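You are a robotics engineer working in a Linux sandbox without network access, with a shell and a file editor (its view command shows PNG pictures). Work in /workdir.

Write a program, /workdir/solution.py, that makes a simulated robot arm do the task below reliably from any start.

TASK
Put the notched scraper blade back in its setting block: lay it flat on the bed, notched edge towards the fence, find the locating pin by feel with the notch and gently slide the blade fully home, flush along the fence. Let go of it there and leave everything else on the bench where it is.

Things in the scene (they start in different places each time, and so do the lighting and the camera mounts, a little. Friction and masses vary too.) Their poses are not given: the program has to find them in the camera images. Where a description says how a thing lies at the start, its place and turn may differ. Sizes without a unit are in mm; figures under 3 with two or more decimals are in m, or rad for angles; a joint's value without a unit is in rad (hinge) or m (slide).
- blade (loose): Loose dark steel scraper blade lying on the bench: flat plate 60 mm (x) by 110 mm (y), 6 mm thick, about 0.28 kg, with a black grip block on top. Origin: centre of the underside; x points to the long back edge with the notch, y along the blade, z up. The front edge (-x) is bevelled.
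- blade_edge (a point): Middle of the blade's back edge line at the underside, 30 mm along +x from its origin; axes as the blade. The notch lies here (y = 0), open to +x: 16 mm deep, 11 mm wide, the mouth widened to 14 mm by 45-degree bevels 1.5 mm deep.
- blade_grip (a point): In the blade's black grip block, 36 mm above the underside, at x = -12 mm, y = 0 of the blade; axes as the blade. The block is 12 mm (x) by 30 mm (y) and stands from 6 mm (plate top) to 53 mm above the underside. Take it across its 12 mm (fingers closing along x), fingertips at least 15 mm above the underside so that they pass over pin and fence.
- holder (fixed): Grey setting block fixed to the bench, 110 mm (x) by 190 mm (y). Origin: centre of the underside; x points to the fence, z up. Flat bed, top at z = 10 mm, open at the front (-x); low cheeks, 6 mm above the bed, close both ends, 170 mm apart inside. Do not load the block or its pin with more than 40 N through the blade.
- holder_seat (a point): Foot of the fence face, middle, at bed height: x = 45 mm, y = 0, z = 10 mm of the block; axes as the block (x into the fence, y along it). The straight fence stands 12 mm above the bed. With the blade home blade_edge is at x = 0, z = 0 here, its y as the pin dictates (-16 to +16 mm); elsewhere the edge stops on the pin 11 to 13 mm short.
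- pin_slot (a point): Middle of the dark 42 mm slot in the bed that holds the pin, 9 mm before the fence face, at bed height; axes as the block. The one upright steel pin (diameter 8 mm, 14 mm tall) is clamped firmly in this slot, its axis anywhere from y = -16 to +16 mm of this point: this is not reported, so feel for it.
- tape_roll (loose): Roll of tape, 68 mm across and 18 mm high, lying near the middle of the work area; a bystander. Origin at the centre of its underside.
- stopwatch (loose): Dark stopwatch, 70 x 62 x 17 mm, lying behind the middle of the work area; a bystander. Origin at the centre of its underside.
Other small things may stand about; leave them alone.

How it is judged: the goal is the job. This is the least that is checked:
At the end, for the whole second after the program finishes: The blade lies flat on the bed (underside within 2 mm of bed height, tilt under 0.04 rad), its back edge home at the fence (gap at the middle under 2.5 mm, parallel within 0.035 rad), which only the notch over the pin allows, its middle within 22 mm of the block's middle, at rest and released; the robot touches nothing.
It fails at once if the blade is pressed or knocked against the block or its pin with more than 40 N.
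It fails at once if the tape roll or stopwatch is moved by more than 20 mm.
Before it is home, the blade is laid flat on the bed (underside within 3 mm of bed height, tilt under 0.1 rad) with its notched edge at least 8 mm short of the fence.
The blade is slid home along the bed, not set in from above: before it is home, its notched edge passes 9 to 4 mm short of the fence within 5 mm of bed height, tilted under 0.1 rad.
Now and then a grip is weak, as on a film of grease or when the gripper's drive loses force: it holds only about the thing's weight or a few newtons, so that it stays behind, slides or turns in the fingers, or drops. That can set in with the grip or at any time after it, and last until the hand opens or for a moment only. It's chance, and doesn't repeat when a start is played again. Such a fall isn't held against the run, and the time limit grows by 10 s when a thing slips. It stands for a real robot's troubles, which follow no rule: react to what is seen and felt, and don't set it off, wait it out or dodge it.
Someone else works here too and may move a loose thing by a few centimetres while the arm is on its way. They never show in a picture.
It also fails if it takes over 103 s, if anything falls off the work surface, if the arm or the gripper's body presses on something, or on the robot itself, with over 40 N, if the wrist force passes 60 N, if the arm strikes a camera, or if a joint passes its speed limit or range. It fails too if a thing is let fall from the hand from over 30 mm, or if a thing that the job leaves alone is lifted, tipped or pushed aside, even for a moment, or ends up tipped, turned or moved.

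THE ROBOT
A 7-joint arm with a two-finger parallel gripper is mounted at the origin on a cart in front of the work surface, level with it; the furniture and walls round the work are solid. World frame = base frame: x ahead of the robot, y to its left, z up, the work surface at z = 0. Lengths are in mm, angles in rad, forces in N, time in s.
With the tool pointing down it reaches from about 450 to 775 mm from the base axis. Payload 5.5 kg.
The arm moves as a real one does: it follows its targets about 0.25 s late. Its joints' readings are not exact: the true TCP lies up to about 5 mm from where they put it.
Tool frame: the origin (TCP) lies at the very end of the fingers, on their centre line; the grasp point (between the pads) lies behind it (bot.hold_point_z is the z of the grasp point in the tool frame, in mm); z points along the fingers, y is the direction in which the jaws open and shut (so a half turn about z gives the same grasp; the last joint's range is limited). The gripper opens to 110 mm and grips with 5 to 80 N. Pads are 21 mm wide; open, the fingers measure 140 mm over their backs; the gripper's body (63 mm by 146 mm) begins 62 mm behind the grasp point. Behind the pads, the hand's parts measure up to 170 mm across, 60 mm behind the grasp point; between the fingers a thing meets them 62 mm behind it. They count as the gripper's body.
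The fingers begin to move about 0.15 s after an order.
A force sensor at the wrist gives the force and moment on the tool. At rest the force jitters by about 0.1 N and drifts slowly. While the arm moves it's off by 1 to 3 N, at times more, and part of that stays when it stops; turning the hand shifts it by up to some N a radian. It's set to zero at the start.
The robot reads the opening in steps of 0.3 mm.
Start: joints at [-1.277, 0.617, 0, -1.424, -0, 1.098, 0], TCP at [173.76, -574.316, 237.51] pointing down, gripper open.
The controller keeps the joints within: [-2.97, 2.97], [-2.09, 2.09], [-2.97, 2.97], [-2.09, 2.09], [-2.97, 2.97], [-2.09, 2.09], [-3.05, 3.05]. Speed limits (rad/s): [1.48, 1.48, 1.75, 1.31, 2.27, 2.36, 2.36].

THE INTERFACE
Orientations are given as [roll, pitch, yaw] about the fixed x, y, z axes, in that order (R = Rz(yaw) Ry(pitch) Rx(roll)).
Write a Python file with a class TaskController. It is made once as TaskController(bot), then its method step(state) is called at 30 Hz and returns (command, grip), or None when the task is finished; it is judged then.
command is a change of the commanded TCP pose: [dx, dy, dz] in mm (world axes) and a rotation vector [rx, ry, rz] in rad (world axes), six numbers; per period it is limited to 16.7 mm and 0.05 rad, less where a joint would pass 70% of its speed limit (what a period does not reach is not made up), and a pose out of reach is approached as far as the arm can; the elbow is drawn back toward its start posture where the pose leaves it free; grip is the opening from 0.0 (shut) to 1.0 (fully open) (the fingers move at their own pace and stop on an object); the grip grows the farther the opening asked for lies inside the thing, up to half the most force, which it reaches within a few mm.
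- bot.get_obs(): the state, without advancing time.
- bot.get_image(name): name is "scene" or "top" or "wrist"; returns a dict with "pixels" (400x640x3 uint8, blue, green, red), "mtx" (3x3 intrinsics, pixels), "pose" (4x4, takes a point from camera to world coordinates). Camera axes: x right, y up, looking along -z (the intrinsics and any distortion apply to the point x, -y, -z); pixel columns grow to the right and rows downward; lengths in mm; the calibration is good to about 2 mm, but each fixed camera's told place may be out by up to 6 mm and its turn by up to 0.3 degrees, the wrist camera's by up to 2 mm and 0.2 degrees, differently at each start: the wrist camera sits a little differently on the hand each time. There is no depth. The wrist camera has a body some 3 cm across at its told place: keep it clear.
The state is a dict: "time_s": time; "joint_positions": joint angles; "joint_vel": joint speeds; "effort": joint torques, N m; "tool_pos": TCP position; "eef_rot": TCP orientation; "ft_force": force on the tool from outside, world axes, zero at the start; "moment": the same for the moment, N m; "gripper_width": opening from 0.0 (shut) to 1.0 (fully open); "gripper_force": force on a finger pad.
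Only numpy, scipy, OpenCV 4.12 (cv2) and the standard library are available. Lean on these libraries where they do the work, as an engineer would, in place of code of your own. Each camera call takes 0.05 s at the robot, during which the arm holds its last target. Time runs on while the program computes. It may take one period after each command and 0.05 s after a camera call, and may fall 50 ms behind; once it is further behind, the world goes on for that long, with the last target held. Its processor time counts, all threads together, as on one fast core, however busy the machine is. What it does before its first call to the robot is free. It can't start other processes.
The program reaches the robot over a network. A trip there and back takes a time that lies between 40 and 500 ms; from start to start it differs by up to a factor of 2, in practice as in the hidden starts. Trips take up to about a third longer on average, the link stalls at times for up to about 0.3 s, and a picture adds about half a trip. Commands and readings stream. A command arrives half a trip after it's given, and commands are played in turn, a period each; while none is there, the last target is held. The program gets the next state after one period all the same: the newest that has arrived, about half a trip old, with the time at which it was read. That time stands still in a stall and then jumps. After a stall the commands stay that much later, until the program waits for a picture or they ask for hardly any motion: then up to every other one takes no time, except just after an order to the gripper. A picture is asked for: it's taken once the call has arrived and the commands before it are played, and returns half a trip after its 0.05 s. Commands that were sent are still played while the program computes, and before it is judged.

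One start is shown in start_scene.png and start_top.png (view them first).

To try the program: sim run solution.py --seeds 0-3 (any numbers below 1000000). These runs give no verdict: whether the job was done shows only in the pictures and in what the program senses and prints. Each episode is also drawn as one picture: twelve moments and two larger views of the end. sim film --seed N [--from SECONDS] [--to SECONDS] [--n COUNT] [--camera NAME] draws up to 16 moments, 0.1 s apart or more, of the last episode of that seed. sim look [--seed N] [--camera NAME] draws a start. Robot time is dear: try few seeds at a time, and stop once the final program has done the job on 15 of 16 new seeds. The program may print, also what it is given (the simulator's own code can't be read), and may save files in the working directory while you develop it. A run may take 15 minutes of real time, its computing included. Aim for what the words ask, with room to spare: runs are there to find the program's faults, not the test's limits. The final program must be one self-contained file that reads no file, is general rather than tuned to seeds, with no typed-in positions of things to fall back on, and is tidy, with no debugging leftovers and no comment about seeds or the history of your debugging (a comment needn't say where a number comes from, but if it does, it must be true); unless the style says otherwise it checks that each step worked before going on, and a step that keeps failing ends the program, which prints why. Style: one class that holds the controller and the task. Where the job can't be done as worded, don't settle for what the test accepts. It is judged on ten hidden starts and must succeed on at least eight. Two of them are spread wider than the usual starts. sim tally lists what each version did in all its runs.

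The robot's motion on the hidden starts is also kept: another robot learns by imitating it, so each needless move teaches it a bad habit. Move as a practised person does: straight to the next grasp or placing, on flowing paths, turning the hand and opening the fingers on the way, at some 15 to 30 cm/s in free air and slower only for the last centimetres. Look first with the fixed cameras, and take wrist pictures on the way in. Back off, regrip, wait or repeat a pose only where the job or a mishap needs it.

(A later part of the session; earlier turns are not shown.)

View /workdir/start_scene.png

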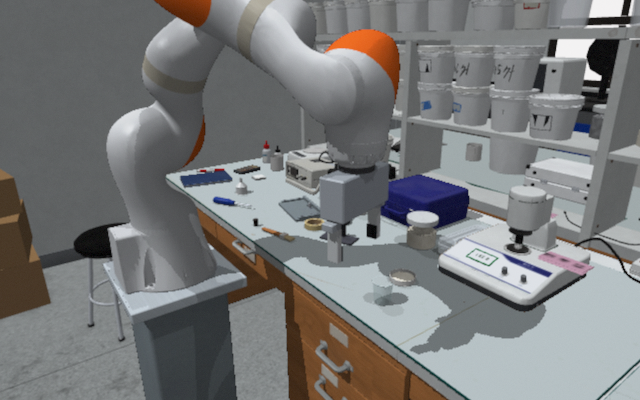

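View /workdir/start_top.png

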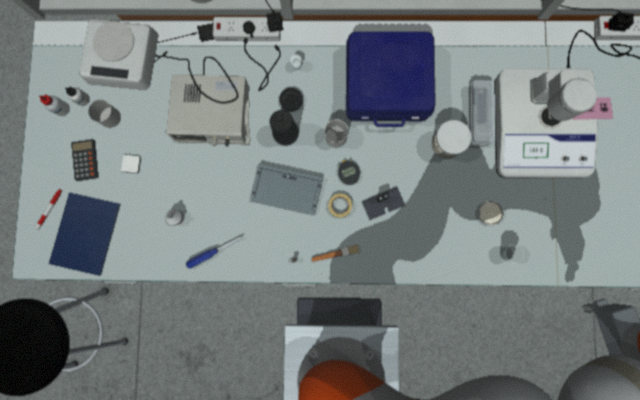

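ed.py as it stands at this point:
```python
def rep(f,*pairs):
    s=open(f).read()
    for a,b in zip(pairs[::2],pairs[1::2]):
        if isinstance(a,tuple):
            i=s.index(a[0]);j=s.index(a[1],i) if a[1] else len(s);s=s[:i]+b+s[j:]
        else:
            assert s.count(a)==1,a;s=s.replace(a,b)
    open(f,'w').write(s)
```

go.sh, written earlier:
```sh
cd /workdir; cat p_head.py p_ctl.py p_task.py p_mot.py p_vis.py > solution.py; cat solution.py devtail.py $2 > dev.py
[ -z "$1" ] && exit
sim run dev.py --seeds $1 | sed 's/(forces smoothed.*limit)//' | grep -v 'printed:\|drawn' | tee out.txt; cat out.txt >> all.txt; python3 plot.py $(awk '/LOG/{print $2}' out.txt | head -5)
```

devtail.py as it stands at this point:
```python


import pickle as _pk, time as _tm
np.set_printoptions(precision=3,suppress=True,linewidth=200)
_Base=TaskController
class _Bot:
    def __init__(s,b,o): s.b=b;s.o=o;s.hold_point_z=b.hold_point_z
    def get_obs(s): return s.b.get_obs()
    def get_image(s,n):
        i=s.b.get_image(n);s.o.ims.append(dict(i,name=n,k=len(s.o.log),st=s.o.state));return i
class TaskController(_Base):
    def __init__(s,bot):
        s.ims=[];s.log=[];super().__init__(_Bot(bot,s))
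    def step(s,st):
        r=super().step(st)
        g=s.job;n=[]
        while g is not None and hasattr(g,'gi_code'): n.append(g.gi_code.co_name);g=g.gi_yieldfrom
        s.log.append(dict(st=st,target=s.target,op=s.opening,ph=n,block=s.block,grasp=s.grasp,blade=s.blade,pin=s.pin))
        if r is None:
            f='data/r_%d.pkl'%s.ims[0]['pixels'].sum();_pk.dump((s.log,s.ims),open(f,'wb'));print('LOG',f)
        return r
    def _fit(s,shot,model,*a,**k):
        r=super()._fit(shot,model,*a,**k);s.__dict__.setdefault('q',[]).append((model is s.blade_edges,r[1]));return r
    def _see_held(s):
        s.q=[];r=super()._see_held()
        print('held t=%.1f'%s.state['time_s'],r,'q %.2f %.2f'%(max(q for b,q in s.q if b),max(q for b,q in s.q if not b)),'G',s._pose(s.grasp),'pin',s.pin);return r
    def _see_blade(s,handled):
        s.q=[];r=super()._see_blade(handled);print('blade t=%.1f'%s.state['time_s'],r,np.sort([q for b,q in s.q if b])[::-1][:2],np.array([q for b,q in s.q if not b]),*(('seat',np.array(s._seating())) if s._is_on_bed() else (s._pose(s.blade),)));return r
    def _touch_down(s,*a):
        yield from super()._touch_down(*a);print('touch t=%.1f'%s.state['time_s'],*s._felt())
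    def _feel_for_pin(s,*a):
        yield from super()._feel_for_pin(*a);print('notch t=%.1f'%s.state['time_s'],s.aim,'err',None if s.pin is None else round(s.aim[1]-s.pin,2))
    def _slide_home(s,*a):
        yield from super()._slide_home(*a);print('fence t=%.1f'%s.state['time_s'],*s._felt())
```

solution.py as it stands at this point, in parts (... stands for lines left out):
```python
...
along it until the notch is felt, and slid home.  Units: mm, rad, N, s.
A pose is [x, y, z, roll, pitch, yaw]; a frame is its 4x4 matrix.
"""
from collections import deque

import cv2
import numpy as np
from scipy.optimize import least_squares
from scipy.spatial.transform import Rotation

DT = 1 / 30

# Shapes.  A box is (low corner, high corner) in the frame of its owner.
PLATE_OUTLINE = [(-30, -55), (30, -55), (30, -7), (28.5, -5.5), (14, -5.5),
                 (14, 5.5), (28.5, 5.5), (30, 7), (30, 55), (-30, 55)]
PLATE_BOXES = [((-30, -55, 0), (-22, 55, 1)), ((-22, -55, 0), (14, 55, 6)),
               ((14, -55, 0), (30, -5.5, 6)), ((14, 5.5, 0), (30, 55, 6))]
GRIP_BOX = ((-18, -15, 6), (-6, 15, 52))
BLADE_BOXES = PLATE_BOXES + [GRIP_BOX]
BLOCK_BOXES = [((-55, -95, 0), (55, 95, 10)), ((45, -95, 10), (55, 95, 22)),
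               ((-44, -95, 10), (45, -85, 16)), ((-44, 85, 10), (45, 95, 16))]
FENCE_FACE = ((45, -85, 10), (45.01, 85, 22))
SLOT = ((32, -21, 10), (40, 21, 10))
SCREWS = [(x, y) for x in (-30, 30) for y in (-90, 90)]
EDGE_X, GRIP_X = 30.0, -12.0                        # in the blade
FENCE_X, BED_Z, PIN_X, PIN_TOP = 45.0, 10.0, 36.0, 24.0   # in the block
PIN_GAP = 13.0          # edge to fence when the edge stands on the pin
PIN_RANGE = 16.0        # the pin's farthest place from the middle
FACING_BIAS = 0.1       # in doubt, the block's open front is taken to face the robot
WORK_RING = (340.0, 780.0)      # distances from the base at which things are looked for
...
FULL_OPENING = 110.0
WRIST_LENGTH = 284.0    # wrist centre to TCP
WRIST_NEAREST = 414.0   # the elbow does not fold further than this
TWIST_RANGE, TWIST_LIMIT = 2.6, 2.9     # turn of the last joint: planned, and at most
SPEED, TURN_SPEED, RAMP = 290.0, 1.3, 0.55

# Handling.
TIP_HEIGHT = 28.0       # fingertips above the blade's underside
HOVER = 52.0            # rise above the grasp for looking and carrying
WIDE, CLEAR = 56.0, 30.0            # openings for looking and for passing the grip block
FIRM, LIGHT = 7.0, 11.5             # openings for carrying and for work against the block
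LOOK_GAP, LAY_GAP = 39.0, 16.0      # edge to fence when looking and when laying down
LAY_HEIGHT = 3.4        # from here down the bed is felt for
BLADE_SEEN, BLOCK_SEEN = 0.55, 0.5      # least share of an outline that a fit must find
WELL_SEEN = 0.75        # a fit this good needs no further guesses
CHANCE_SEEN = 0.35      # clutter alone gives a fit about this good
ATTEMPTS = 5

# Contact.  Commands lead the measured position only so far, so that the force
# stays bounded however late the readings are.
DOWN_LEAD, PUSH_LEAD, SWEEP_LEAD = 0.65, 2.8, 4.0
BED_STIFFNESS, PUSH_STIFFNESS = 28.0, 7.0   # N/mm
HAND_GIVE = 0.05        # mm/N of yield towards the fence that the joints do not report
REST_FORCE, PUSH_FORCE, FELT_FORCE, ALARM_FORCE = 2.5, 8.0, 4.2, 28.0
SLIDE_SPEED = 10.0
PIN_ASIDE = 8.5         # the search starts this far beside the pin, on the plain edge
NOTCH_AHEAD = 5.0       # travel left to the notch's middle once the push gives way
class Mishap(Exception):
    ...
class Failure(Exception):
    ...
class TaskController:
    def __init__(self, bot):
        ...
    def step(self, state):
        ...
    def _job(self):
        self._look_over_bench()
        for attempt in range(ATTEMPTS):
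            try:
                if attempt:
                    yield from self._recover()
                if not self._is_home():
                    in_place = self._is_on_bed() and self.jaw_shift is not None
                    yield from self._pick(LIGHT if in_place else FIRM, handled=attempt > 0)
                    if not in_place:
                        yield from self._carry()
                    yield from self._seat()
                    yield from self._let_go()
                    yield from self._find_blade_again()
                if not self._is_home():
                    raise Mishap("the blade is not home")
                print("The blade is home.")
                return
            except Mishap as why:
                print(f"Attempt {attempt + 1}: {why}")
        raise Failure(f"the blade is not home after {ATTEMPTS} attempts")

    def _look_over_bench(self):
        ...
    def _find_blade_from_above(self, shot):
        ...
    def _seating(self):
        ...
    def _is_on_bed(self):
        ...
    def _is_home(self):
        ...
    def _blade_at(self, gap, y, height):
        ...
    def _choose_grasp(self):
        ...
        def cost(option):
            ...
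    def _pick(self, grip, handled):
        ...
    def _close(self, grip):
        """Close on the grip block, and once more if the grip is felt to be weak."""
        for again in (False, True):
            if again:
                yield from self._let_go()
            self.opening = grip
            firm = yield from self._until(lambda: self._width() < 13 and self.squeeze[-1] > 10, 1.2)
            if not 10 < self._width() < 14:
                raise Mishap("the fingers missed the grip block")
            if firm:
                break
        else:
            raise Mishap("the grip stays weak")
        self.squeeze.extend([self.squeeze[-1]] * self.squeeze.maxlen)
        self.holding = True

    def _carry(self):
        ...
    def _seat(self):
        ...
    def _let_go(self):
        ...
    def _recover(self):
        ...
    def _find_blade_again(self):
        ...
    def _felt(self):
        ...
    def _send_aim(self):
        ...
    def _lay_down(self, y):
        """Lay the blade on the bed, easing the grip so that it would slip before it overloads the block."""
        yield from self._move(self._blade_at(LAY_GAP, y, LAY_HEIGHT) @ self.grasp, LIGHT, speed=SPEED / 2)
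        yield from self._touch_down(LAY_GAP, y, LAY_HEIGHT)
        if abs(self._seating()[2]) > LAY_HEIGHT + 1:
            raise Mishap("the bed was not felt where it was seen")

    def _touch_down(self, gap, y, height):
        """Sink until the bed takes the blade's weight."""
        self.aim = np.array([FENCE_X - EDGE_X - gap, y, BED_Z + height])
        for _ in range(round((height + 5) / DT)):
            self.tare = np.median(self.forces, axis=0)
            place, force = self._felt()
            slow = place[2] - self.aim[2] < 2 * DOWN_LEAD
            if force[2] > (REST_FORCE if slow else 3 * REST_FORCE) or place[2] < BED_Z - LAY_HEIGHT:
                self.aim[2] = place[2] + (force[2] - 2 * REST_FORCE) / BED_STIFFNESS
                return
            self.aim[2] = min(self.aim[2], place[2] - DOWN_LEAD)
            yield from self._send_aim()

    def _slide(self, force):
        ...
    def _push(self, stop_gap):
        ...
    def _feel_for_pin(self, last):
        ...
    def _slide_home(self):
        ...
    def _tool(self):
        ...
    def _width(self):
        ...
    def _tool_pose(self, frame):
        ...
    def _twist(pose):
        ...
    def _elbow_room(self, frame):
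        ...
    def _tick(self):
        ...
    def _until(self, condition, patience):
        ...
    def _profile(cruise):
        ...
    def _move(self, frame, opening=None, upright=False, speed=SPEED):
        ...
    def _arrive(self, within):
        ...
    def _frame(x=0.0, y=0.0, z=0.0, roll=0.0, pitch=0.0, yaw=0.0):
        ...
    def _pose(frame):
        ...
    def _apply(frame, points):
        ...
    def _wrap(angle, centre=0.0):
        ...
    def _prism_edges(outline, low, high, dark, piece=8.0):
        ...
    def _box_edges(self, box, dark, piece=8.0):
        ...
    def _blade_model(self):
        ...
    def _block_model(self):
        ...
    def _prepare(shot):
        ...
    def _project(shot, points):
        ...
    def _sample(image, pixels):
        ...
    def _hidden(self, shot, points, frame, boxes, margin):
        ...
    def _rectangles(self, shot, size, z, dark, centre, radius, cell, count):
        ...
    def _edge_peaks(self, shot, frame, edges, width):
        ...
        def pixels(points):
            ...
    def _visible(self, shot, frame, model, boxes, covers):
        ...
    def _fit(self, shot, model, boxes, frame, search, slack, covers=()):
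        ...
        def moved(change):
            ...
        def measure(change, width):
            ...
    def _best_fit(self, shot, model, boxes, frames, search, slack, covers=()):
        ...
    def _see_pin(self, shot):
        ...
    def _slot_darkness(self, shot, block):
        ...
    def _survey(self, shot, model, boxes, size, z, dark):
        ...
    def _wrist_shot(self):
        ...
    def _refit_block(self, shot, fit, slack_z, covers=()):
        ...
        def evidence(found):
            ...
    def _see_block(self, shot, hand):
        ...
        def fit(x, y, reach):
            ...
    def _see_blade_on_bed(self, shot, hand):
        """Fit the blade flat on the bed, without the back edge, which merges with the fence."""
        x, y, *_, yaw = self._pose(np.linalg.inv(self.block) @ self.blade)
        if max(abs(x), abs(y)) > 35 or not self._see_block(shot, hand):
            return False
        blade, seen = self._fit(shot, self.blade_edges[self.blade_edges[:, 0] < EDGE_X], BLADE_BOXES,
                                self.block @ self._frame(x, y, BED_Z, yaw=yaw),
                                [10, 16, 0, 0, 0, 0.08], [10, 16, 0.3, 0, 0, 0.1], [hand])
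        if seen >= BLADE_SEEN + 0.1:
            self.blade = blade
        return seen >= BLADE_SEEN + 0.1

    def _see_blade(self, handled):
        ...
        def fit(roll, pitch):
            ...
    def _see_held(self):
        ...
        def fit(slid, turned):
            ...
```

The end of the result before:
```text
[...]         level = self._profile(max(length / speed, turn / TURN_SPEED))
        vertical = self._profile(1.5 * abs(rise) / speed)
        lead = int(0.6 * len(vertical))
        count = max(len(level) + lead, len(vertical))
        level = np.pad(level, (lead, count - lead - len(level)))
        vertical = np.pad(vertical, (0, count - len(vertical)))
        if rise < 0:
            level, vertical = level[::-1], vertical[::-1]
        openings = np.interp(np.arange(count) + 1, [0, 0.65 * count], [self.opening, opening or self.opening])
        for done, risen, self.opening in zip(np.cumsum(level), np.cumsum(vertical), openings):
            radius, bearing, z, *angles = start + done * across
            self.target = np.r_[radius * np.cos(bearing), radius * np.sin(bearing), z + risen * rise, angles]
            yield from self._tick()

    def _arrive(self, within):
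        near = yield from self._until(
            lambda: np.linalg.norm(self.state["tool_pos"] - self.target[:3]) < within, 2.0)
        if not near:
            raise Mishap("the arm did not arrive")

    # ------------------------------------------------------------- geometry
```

```bash
cd /workdir; python3 - <<'E'
from ed import rep
rep('p_head.py','from scipy.optimize import least_squares\n','','LAY_HEIGHT = 3.4','LAY_HEIGHT = 3.1','= 0.65, 2.8','= 0.75, 2.8')
rep('p_task.py','''        yield from self._touch_down(LAY_GAP, y, LAY_HEIGHT)
        if abs(self._seating()[2]) > LAY_HEIGHT + 1:''','''        felt = yield from self._touch_down(LAY_GAP, y, LAY_HEIGHT)
        if not felt or self._seating()[2] > LAY_HEIGHT + 1:''',
'''"""Lay the blade on the bed, easing the grip so that it would slip before it overloads the block."""''','''"""Lay the blade on the bed, easing the grip so that it can settle flat."""''',
'''"""Sink until the bed takes the blade's weight."""''','''"""Sink until the bed takes the blade's weight; returns whether it did."""''',
''' or place[2] < BED_Z - LAY_HEIGHT:
                self.aim[2] = place[2] + (force[2] - 2 * REST_FORCE) / BED_STIFFNESS
                return
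''',''':
                self.aim[2] = place[2] + (force[2] - 2 * REST_FORCE) / BED_STIFFNESS
                return True
            if place[2] < BED_Z - LAY_HEIGHT:
                break
''','''place[2] - DOWN_LEAD)
            yield from self._send_aim()
''','''place[2] - DOWN_LEAD)
            yield from self._send_aim()
        return False
''','> 10, 1.2)','> 10, 1.5)',
'''                print("The blade is home.")''','''                gap, y, _, _, skew = self._seating()
                print(f"The blade is home: gap {gap:.1f} mm, y {y:.1f} mm, skew {skew:.3f} rad.")''')
rep('p_vis.py','''        if seen >= BLADE_SEEN + 0.1:
            self.blade = blade
        return seen >= BLADE_SEEN + 0.1
''','''        as_expected = np.linalg.norm((blade - self.blade)[:3, 3]) < 2.5
        found = seen >= (BLADE_SEEN - 0.05 if as_expected else BLADE_SEEN + 0.1)
        if found:
            self.blade = blade
        return found
''')
E
bash go.sh; md5sum solution.py; sim run solution.py --seeds 5000-5007 | sed 's/(forces smoothed.*limit)//' | grep -v 'printed:\|drawn'
```

```text
fa4ba94211feffc1f39d4f2a8c00faf9  solution.py
seed 5000: ran (18.62 s, 0.48 s of it while the program computed)
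  peaks : {'wrist_N': 6.52, 'joint_speed': 0.3}; upsets: ['blade was moved 32 mm at 4.1 s']
    The blade is home: gap 0.3 mm, y 6.8 mm, skew 0.001 rad.
seed 5001: ran (20.53 s, 0.45 s of it while the program computed)
  peaks : {'wrist_N': 17.26, 'joint_speed': 0.3}
    The blade is home: gap 0.1 mm, y 11.5 mm, skew 0.001 rad.
seed 5002: ran (32.8 s, 0.46 s of it while the program computed)
  peaks : {'wrist_N': 25.24, 'joint_speed': 0.28}; upsets: ['blade was moved 31 mm at 2.2 s']
    Attempt 1: the hand met something
    Attempt 2: the hand met something
    The blade is home: gap 0.2 mm, y 15.3 mm, skew 0.001 rad.
seed 5003: ran (19.27 s, 0.46 s of it while the program computed)
  peaks : {'wrist_N': 8.0, 'joint_speed': 0.33}; upsets: ['blade was moved 25 mm at 2.5 s']
    The blade is home: gap 0.2 mm, y 4.5 mm, skew 0.001 rad.
seed 5004: ran (17.92 s, 0.51 s of it while the program computed)
  peaks : {'wrist_N': 7.46, 'joint_speed': 0.49}
    The blade is home: gap 0.4 mm, y -1.6 mm, skew 0.001 rad.
seed 5005: ran (19.12 s, 0.42 s of it while the program computed)
  peaks : {'wrist_N': 7.6, 'joint_speed': 0.31}
    The blade is home: gap 0.1 mm, y 13.1 mm, skew 0.000 rad.
seed 5006: ran (18.45 s, 0.49 s of it while the program computed)
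  peaks : {'wrist_N': 13.19, 'joint_speed': 0.37}
    The blade is home: gap 0.1 mm, y -11.9 mm, skew 0.000 rad.
seed 5007: ran (24.38 s, 0.47 s of it while the program computed)
  peaks : {'wrist_N': 16.98, 'joint_speed': 0.3}
    The blade is home: gap 0.1 mm, y 13.2 mm, skew 0.002 rad.
8 run
```

```bash
cd /workdir; sed -i "s/yield from super()._touch_down(\*a);print('touch t=%.1f'%s.state\['time_s'\],\*s._felt())/r=yield from super()._touch_down(*a);print('touch t=%.1f'%s.state['time_s'],*s._felt());return r/" devtail.py; bash go.sh 5002; python3 -c "
import pickle,numpy as np,re
np.set_printoptions(precision=2,suppress=True,linewidth=200)
log,_=pickle.load(open(re.findall(r'data/\S+',open('out.txt').read())[0],'rb'))
k=[i for i,l in enumerate(log) if '_feel_for_pin' in l['ph']][0]
for l in log[k-6:k+20]:s=l['st'];print(s['time_s'],l['ph'][1:3],s['tool_pos'][2].round(2),l['target'][2].round(2),s['ft_force'])"
```

```text
seed 5002: ran (18.92 s, 0.57 s of it while the program computed)
  peaks : {'wrist_N': 24.83, 'joint_speed': 0.54}; upsets: ['blade was moved 31 mm at 2.2 s']
    blade t=3.0 True [0.906 0.542] [] [ 567.645 -320.709   -3.312    0.       0.      -2.488]
    held t=8.5 True q 0.92 0.80 G [-12.486  -5.938  36.419  -3.141   0.338  -1.584] pin 15.5
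    touch t=11.9 [-1.003  6.963  9.949] [-0.109 -1.088  4.847]
    notch t=13.9 [ 3.504 15.78  10.232] err 0.28
    fence t=16.2 [15.385 15.673  9.873] [-5.85  -1.019  4.089]
    blade t=17.4 True [] [0.809 0.844] seat [ 0.023 14.945 -0.009  0.     0.002]
    The blade is home: gap 0.0 mm, y 14.9 mm, skew 0.002 rad.
    LOG data/r_102976777.pkl
1 run
11.6917 ['_seat', '_lay_down'] 43.35 42.59 [ 1.88 -2.01 -3.04]
11.7333 ['_seat', '_lay_down'] 43.3 42.55 [ 1.89 -1.88 -2.98]
11.7583 ['_seat', '_lay_down'] 43.28 42.52 [ 1.85 -1.78 -2.89]
11.7833 ['_seat', '_lay_down'] 43.24 42.49 [ 1.94 -1.66 -2.79]
11.8333 ['_seat', '_lay_down'] 43.13 42.37 [ 1.72 -1.88 -2.24]
11.8583 ['_seat', '_lay_down'] 43.07 42.31 [ 1.8  -2.43 -0.35]
11.8917 ['_seat', '_feel_for_pin'] 43.02 43.01 [ 1.3  -3.36  4.14]
11.925 ['_seat', '_feel_for_pin'] 42.99 43.02 [ 0.24 -3.89  8.63]
11.9667 ['_seat', '_feel_for_pin'] 42.97 43.04 [-0.49 -4.4  12.31]
12.0 ['_seat', '_feel_for_pin'] 42.95 43.06 [-1.09 -4.8  14.78]
12.025 ['_seat', '_feel_for_pin'] 42.94 43.08 [-1.32 -5.05 16.94]
12.0583 ['_seat', '_feel_for_pin'] 42.93 43.11 [-2.04 -5.53 19.42]
12.0833 ['_seat', '_feel_for_pin'] 42.91 43.14 [-2.33 -5.89 21.69]
12.1333 ['_seat', '_feel_for_pin'] 42.93 43.17 [-2.58 -4.74 18.66]
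12.1583 ['_seat', '_feel_for_pin'] 42.94 43.19 [-2.42 -3.46 15.9 ]
12.2 ['_seat', '_feel_for_pin'] 42.97 43.21 [-1.65 -1.76 11.05]
12.225 ['_seat', '_feel_for_pin'] 42.98 43.23 [-0.75 -1.35  8.55]
12.2583 ['_seat', '_feel_for_pin'] 42.99 43.24 [-0.12 -1.34  5.9 ]
12.3 ['_seat', '_feel_for_pin'] 43.0 43.25 [ 0.4  -1.42  3.41]
12.325 ['_seat', '_feel_for_pin'] 43.01 43.25 [ 0.7  -1.78  2.21]
12.3583 ['_seat', '_feel_for_pin'] 43.02 43.25 [ 0.99 -1.59  0.79]
12.3917 ['_seat', '_feel_for_pin'] 43.03 43.25 [ 1.13 -1.72 -0.46]
12.425 ['_seat', '_feel_for_pin'] 43.05 43.25 [ 1.56 -1.59 -1.32]
12.4583 ['_seat', '_feel_for_pin'] 43.06 43.25 [ 2.12 -1.96 -1.92]
12.4917 ['_seat', '_feel_for_pin'] 43.08 43.25 [ 2.16 -2.08 -2.26]
12.5333 ['_seat', '_feel_for_pin'] 43.1 43.25 [ 1.89 -1.78 -2.46]
```

```bash
cd /workdir; python3 -c "
import pickle,numpy as np,re
np.set_printoptions(precision=2,suppress=True,linewidth=200)
log,_=pickle.load(open('data/r_102976777.pkl','rb'))
for l in log[::2]:
  s=l['st']
  if 4<s['time_s']<7.4:print(s['time_s'],l['ph'][1:3],s['tool_pos'],s['eef_rot'][2].round(2),round(s['gripper_force']),s['ft_force'])"; ls -t pics/film*5002*; cp $(ls -t pics/film*5002.png | sed -n 2p) p.png
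```

View /workdir/m.png

View /workdir/p.png

```text
4.0083 ['_pick', '_move'] [ 572.33 -314.67   69.3 ] 2.22 0 [ 0.98 -0.78  0.1 ]
4.075 ['_pick', '_move'] [ 574.37 -314.2    62.63] 2.22 0 [-0.17 -0.25  0.81]
4.1333 ['_pick', '_arrive'] [ 575.49 -313.93   55.97] 2.22 0 [ 1.26 -0.95  0.45]
4.2 ['_pick', '_arrive'] [ 576.25 -313.73   48.11] 2.22 0 [ 0.    0.15 -0.49]
4.275 ['_pick', '_arrive'] [ 576.7  -313.58   39.98] 2.22 0 [-0.27 -2.05  0.79]
4.3333 ['_pick', '_arrive'] [ 576.85 -313.49   34.86] 2.22 0 [-1.08 -0.43 -0.63]
4.4 ['_pick', '_arrive'] [ 576.96 -313.44   30.61] 2.22 0 [-0.39 -0.05 -1.18]
4.4667 ['_pick', '_arrive'] [ 577.03 -313.41   27.86] 2.22 0 [-0.01 -0.61  0.23]
4.5333 ['_pick', '_close'] [ 577.08 -313.4    26.19] 2.22 0 [-0.04 -0.4   0.13]
4.5917 ['_pick', '_close'] [ 577.11 -313.4    25.31] 2.22 0 [-0.33 -0.29  0.02]
4.6667 ['_pick', '_close'] [ 577.14 -313.41   24.64] 2.22 0 [-0.24 -0.73 -0.02]
4.7333 ['_pick', '_close'] [ 577.15 -313.41   24.31] 2.22 0 [-0.34 -0.45 -0.4 ]
4.8083 ['_pick', '_close'] [ 577.15 -313.4    24.18] 2.22 0 [-0.34 -0.46 -0.46]
4.875 ['_pick', '_close'] [ 577.15 -313.41   24.29] 2.22 0 [-0.46 -0.52 -0.26]
4.9417 ['_pick', '_close'] [ 577.18 -313.41   24.43] 2.22 3 [ 0.63 -0.24  0.84]
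4.9917 ['_carry', '_move'] [ 577.15 -313.39   24.46] 2.22 40 [-0.57 -0.47 -2.44]
5.075 ['_carry', '_move'] [ 577.1  -313.37   24.49] 2.22 40 [-0.44 -0.55 -2.83]
5.1333 ['_carry', '_move'] [ 577.09 -313.37   24.51] 2.22 40 [-0.76 -0.27 -2.79]
5.2 ['_carry', '_move'] [ 577.09 -313.37   24.54] 2.22 40 [-0.61 -0.49 -2.9 ]
5.2667 ['_carry', '_move'] [ 577.09 -313.37   24.56] 2.22 40 [-0.75 -0.44 -2.85]
5.3333 ['_carry', '_move'] [ 577.08 -313.36   24.64] 2.22 40 [-0.6  -0.62 -3.12]
5.4083 ['_carry', '_move'] [ 577.05 -313.35   25.23] 2.22 40 [-1.03 -0.36 -3.33]
5.475 ['_carry', '_move'] [ 577.01 -313.32   26.85] 2.22 40 [-0.8  -0.69 -3.52]
5.5083 ['_carry', '_move'] [ 577.   -313.31   28.26] 2.22 40 [-0.27 -0.55 -3.95]
5.6 ['_carry', '_move'] [ 577.01 -313.33   34.45] 2.22 40 [ 0.54 -0.85 -3.22]
5.675 ['_carry', '_move'] [ 577.07 -313.37   41.74] 2.22 40 [-0.3  -1.04 -1.77]
5.725 ['_carry', '_move'] [ 577.13 -313.39   47.34] 2.22 40 [-0.79 -0.72 -1.56]
5.8 ['_carry', '_move'] [ 577.26 -313.27   56.05] 2.22 40 [-0.73 -1.38 -2.18]
5.8667 ['_carry', '_move'] [ 577.55 -312.49   63.24] 2.23 40 [-0.06 -1.31 -1.33]
5.9333 ['_carry', '_move'] [ 578.09 -310.49   69.1 ] 2.23 40 [-1.16 -2.52 -1.85]
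6.0083 ['_carry', '_move'] [ 579.32 -305.49   73.67] 2.25 40 [-0.18 -2.71 -3.39]
6.0667 ['_carry', '_move'] [ 580.96 -299.15   75.97] 2.27 40 [-0.63 -4.04 -2.16]
6.1333 ['_carry', '_move'] [ 582.7  -289.5    77.51] 2.31 42 [-15.34 -15.64  -1.95]
6.1917 ['_carry', '_move'] [ 584.24 -279.03   78.15] 2.34 47 [-20.34 -15.84  -4.32]
6.2667 ['_carry', '_move'] [ 587.09 -262.35   78.61] 2.4 45 [-22.72 -13.11  -2.93]
6.3333 ['_carry', '_move'] [ 589.67 -245.69   78.81] 2.46 48 [-26.72  -7.37  -1.65]
6.4 ['_carry', '_move'] [ 592.51 -227.93   78.98] 2.51 0 [-6.04 -1.07 -4.23]
6.4667 ['_carry', '_move'] [ 596.18 -209.95   79.59] 2.58 40 [ 2.86 -1.06 -2.47]
6.525 ['_carry', '_move'] [ 597.68 -194.31   79.73] 2.63 40 [ 0.78 -2.4  -3.54]
6.6083 ['_carry', '_move'] [ 598.93 -171.85   79.78] 2.71 40 [-0.56 -1.   -2.49]
6.675 ['_carry', '_move'] [ 599.34 -153.88   79.8 ] 2.77 40 [ 0.35 -2.6  -3.74]
6.7333 ['_carry', '_move'] [ 599.25 -138.2    79.81] 2.82 40 [ 0.61 -2.56 -2.53]
6.8 ['_carry', '_move'] [ 598.65 -120.37   79.82] 2.89 40 [-0.24 -2.12 -1.59]
6.875 ['_carry', '_move'] [ 597.35 -100.47   79.83] 2.96 40 [ 0.78 -2.71 -1.81]
6.9333 ['_carry', '_move'] [595.88 -85.13  79.84] 3.01 40 [ 1.3  -3.64 -1.59]
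7.0083 ['_carry', '_move'] [593.41 -65.59  79.84] 3.08 40 [-0.05 -1.02 -2.56]
7.075 ['_carry', '_move'] [590.69 -48.42  79.84] -3.14 40 [ 2.09 -2.82 -2.74]
7.1417 ['_carry', '_move'] [587.48 -31.46  79.85] -3.08 40 [-0.18 -3.08 -2.07]
7.2 ['_carry', '_move'] [584.26 -16.81  79.85] -3.02 40 [ 1.92 -1.26 -2.58]
7.2667 ['_carry', '_move'] [580.15  -0.27  79.85] -2.96 40 [ 2.11 -1.43 -1.72]
7.325 ['_carry', '_move'] [576.17  14.    79.86] -2.9 40 [ 0.03 -1.55 -2.8 ]
pics/film_37_5002.png
pics/film_36_5002.png
```

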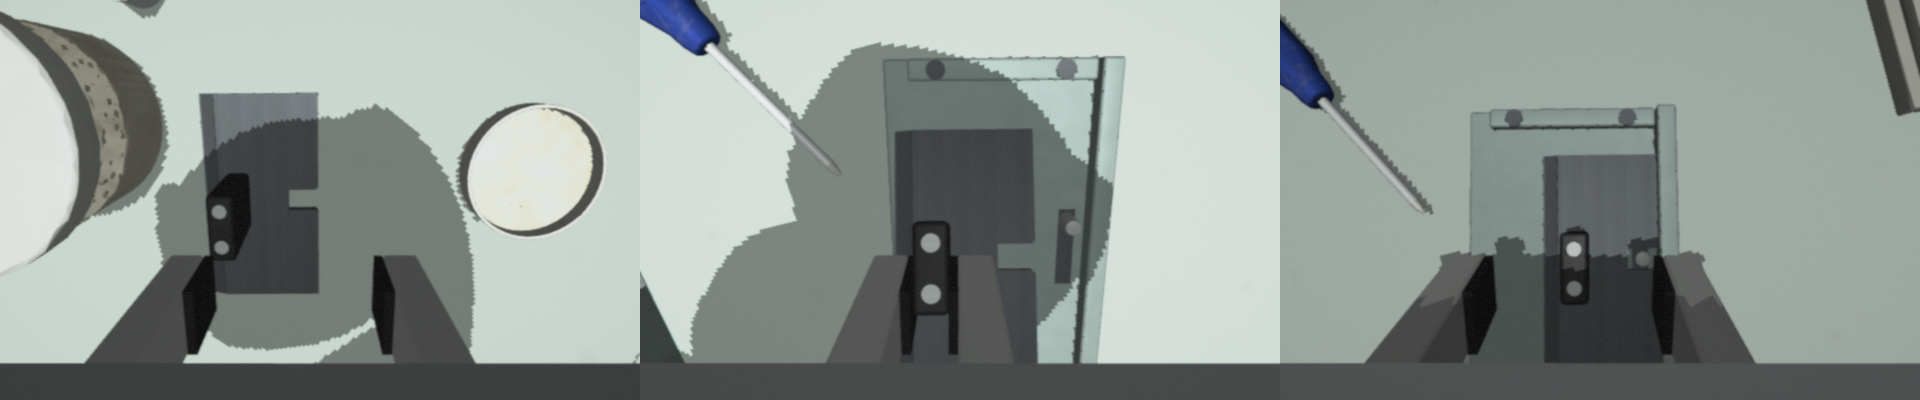

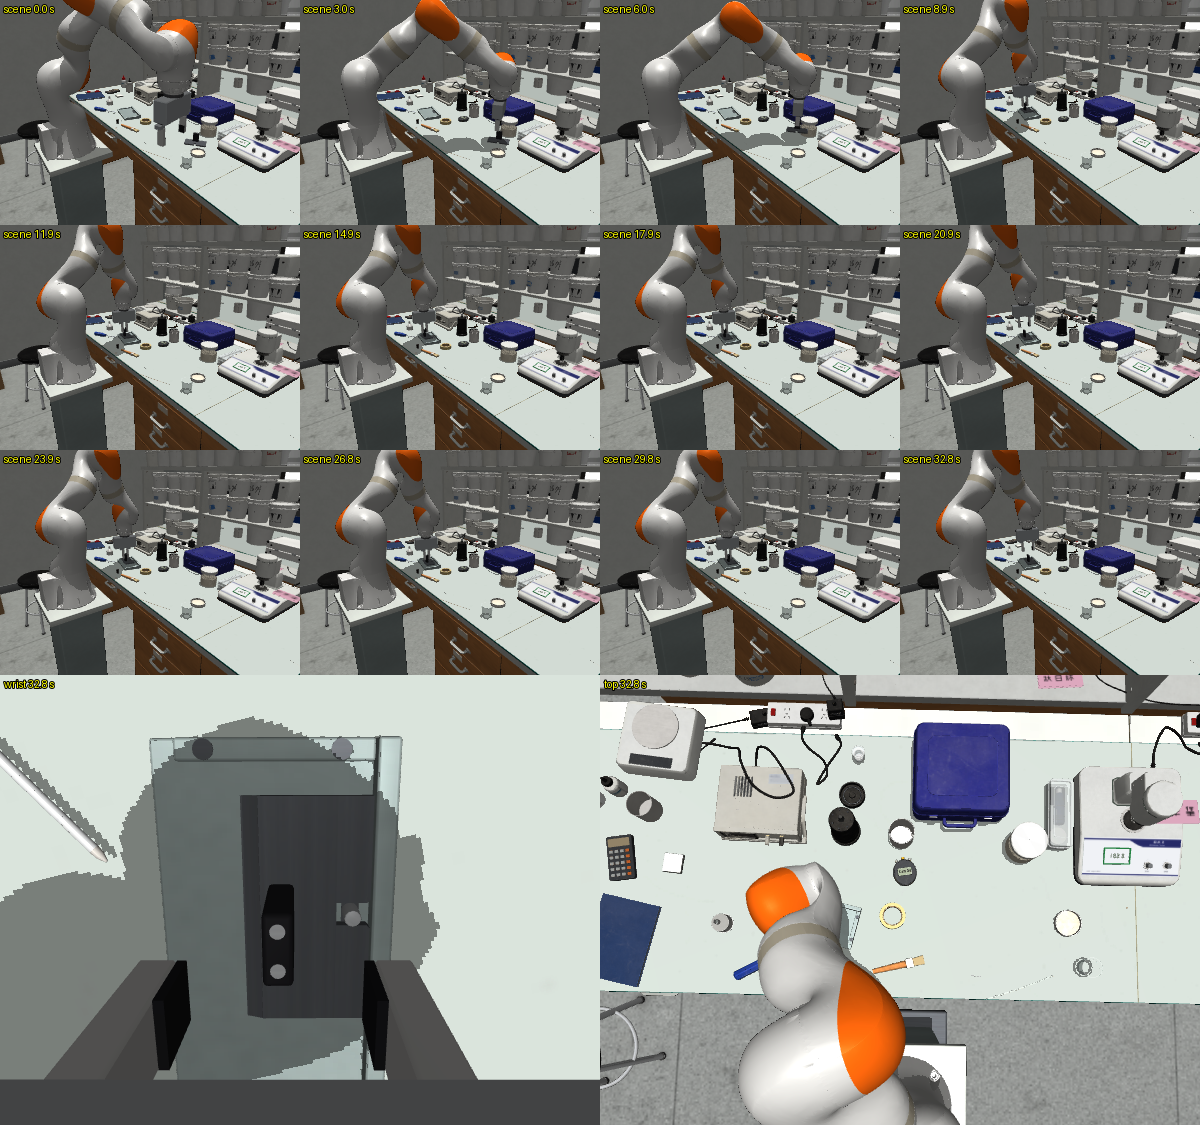

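```bash
cd /workdir; cat > cp.py <<'E'
from solution import *
import pickle,os
c=TaskController(None);np.set_printoptions(precision=2,suppress=True,linewidth=200)
C=pickle.load(open('data/cams.pkl','rb'))
if not os.path.exists('data/poses.pkl'):
    P=[]
    for s in C:
        class B: get_image=lambda n:s
        c.bot=B;c.state={'tool_pos':[0,0,0],'eef_rot':[0,0,0]};c._look_over_bench();P.append((c.blade,c.block))
    pickle.dump(P,open('data/poses.pkl','wb'))
P=pickle.load(open('data/poses.pkl','rb'));rng=np.random.default_rng(0)
obs=np.array([(666,-294,48),(700,175,37),(695,15,35),(355,140,25),(450,490,25)])
S=[]
P=[(c._frame(567.6,-320.7,yaw=-2.488),c._frame(520,310,yaw=0.1))]+[(c._frame(*(k>2)*rng.uniform(18,35)*np.array([np.cos(a),np.sin(a)]))@b@c._frame(yaw=rng.uniform(0,6.3)),h) for b,h in P for k,a in enumerate(rng.uniform(0,6.3,8))]
for c.blade,c.block in P:
    c.target=np.array([174,-574,237,3.14,0,1.865]);c._choose_grasp()
    a,b=[c._tool_pose(f@c.grasp) for f in(c.blade,c._blade_at(39,0,0))];S.append((a,b,c._pose(c.blade)[5]))
s=np.linspace(0,1,150)
def run(kind,R,delay):
    o=[];L=[]
    for a,b,y in S:
        r0,r1=np.hypot(*a[:2]),np.hypot(*b[:2]);t0,t1=np.arctan2(a[1],a[0]),np.arctan2(b[1],b[0])
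        r=r0+(r1-r0)*s;t=t0+(t1-t0)*s
        if kind=='bow':r=r+4*s*(1-s)*(R-(r0+r1)/2)
        if kind=='chord':r=r+4*s*(1-s)*(max(R,(r0+r1)/2*np.cos((t1-t0)/2))-(r0+r1)/2)
        p=r*np.exp(1j*t);u=np.clip((s-delay)/(1-delay),0,1);w=y+(b[5]-a[5])*u
        q=((obs[:,0]+1j*obs[:,1])[:,None]-p)*np.exp(-1j*w)-12
        d=(np.hypot(np.maximum(abs(q.real)-30,0),np.maximum(abs(q.imag)-55,0))-obs[:,2:]).min(0)
        o.append(d.min() if d[0]>5 else 99);L.append(abs(np.diff(p)).sum()/abs(p[0]-p[-1]))
    o=np.array(o);print(kind,R,delay,'case',o[0].round(),'hit',(o<0).sum(),'<5',(o<5).sum(),'<15',(o<15).sum(),len(o),'len',np.mean(L).round(3),np.max(L).round(2))
run('arc',0,0)
for d in(0,.12):
    run('chord',450,d)
    for R in(500,470,450):run('bow',R,d)
E
OMP_NUM_THREADS=1 python3 cp.py
```

```text
arc 0 0 case -28.0 hit 30 <5 51 <15 119 1281 len 1.029 1.07
chord 450 0 case -8.0 hit 19 <5 35 <15 109 1281 len 1.006 1.12
bow 500 0 case -3.0 hit 10 <5 12 <15 48 1281 len 1.043 1.31
bow 470 0 case 1.0 hit 15 <5 27 <15 95 1281 len 1.028 1.46
bow 450 0 case 4.0 hit 51 <5 85 <15 186 1281 len 1.034 1.6
chord 450 0.12 case -4.0 hit 29 <5 43 <15 111 1281 len 1.006 1.12
bow 500 0.12 case 2.0 hit 9 <5 11 <15 49 1281 len 1.043 1.31
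bow 470 0.12 case 6.0 hit 14 <5 29 <15 105 1281 len 1.028 1.46
bow 450 0.12 case 8.0 hit 69 <5 95 <15 193 1281 len 1.034 1.6
```

```bash
cd /workdir; python3 - <<'E'
s=open('cp.py').read()
s=s[:s.index("run('arc'")].replace("    o=np.array(o);print","        if o[-1]<10:print(round(o[-1]),round(r0),round(r1),a[:2],s[d.argmin()].round(2))\n    o=np.array(o);print")+"run('bow',510,0)"
exec(s)
E
```

```text
-4 657 573 [ 577.13 -313.4 ] 0.05
9 449 552 [421.49 155.63] 0.0
-5 459 552 [423.31 176.3 ] 0.09
9 456 433 [415.55 187.72] 0.0
9 482 542 [438.35 200.81] 0.02
0 465 542 [433.01 170.64] 0.07
6 647 493 [ 609.2 -218.6] 0.0
-25 600 394 [ 538.89 -264.5 ] 0.98
-25 624 394 [ 559.25 -276.94] 0.99
-25 624 394 [ 561.31 -272.84] 0.99
-25 613 394 [ 545.23 -279.97] 0.98
-25 612 394 [ 564.35 -235.59] 0.99
-25 583 394 [ 529.93 -242.4 ] 0.98
6 459 462 [439.12 132.8 ] 0.0
7 472 462 [453.72 129.45] 0.0
9 442 483 [390.72 205.84] 0.1
6 458 483 [400.19 222.16] 0.0
9 478 436 [455.82 144.69] 0.0
6 432 486 [393.92 177.74] 0.0
10 432 486 [395.18 175.13] 0.0
-3 449 486 [399.92 203.44] 0.12
8 468 486 [417.28 211.11] 0.11
10 457 508 [413.5  193.58] 0.0
5 459 484 [439.28 134.48] 0.0
6 611 547 [ 544.38 -276.88] 0.0
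5 606 547 [ 549.35 -256.9 ] 0.0
6 626 547 [ 554.73 -290.11] 0.0
8 470 411 [434.43 179.37] 0.0
9 458 525 [440.54 124.25] 0.0
8 459 525 [448.63  98.88] 0.0
bow 510 0 case -4.0 hit 9 <5 10 <15 48 1281 len 1.055 1.38
```

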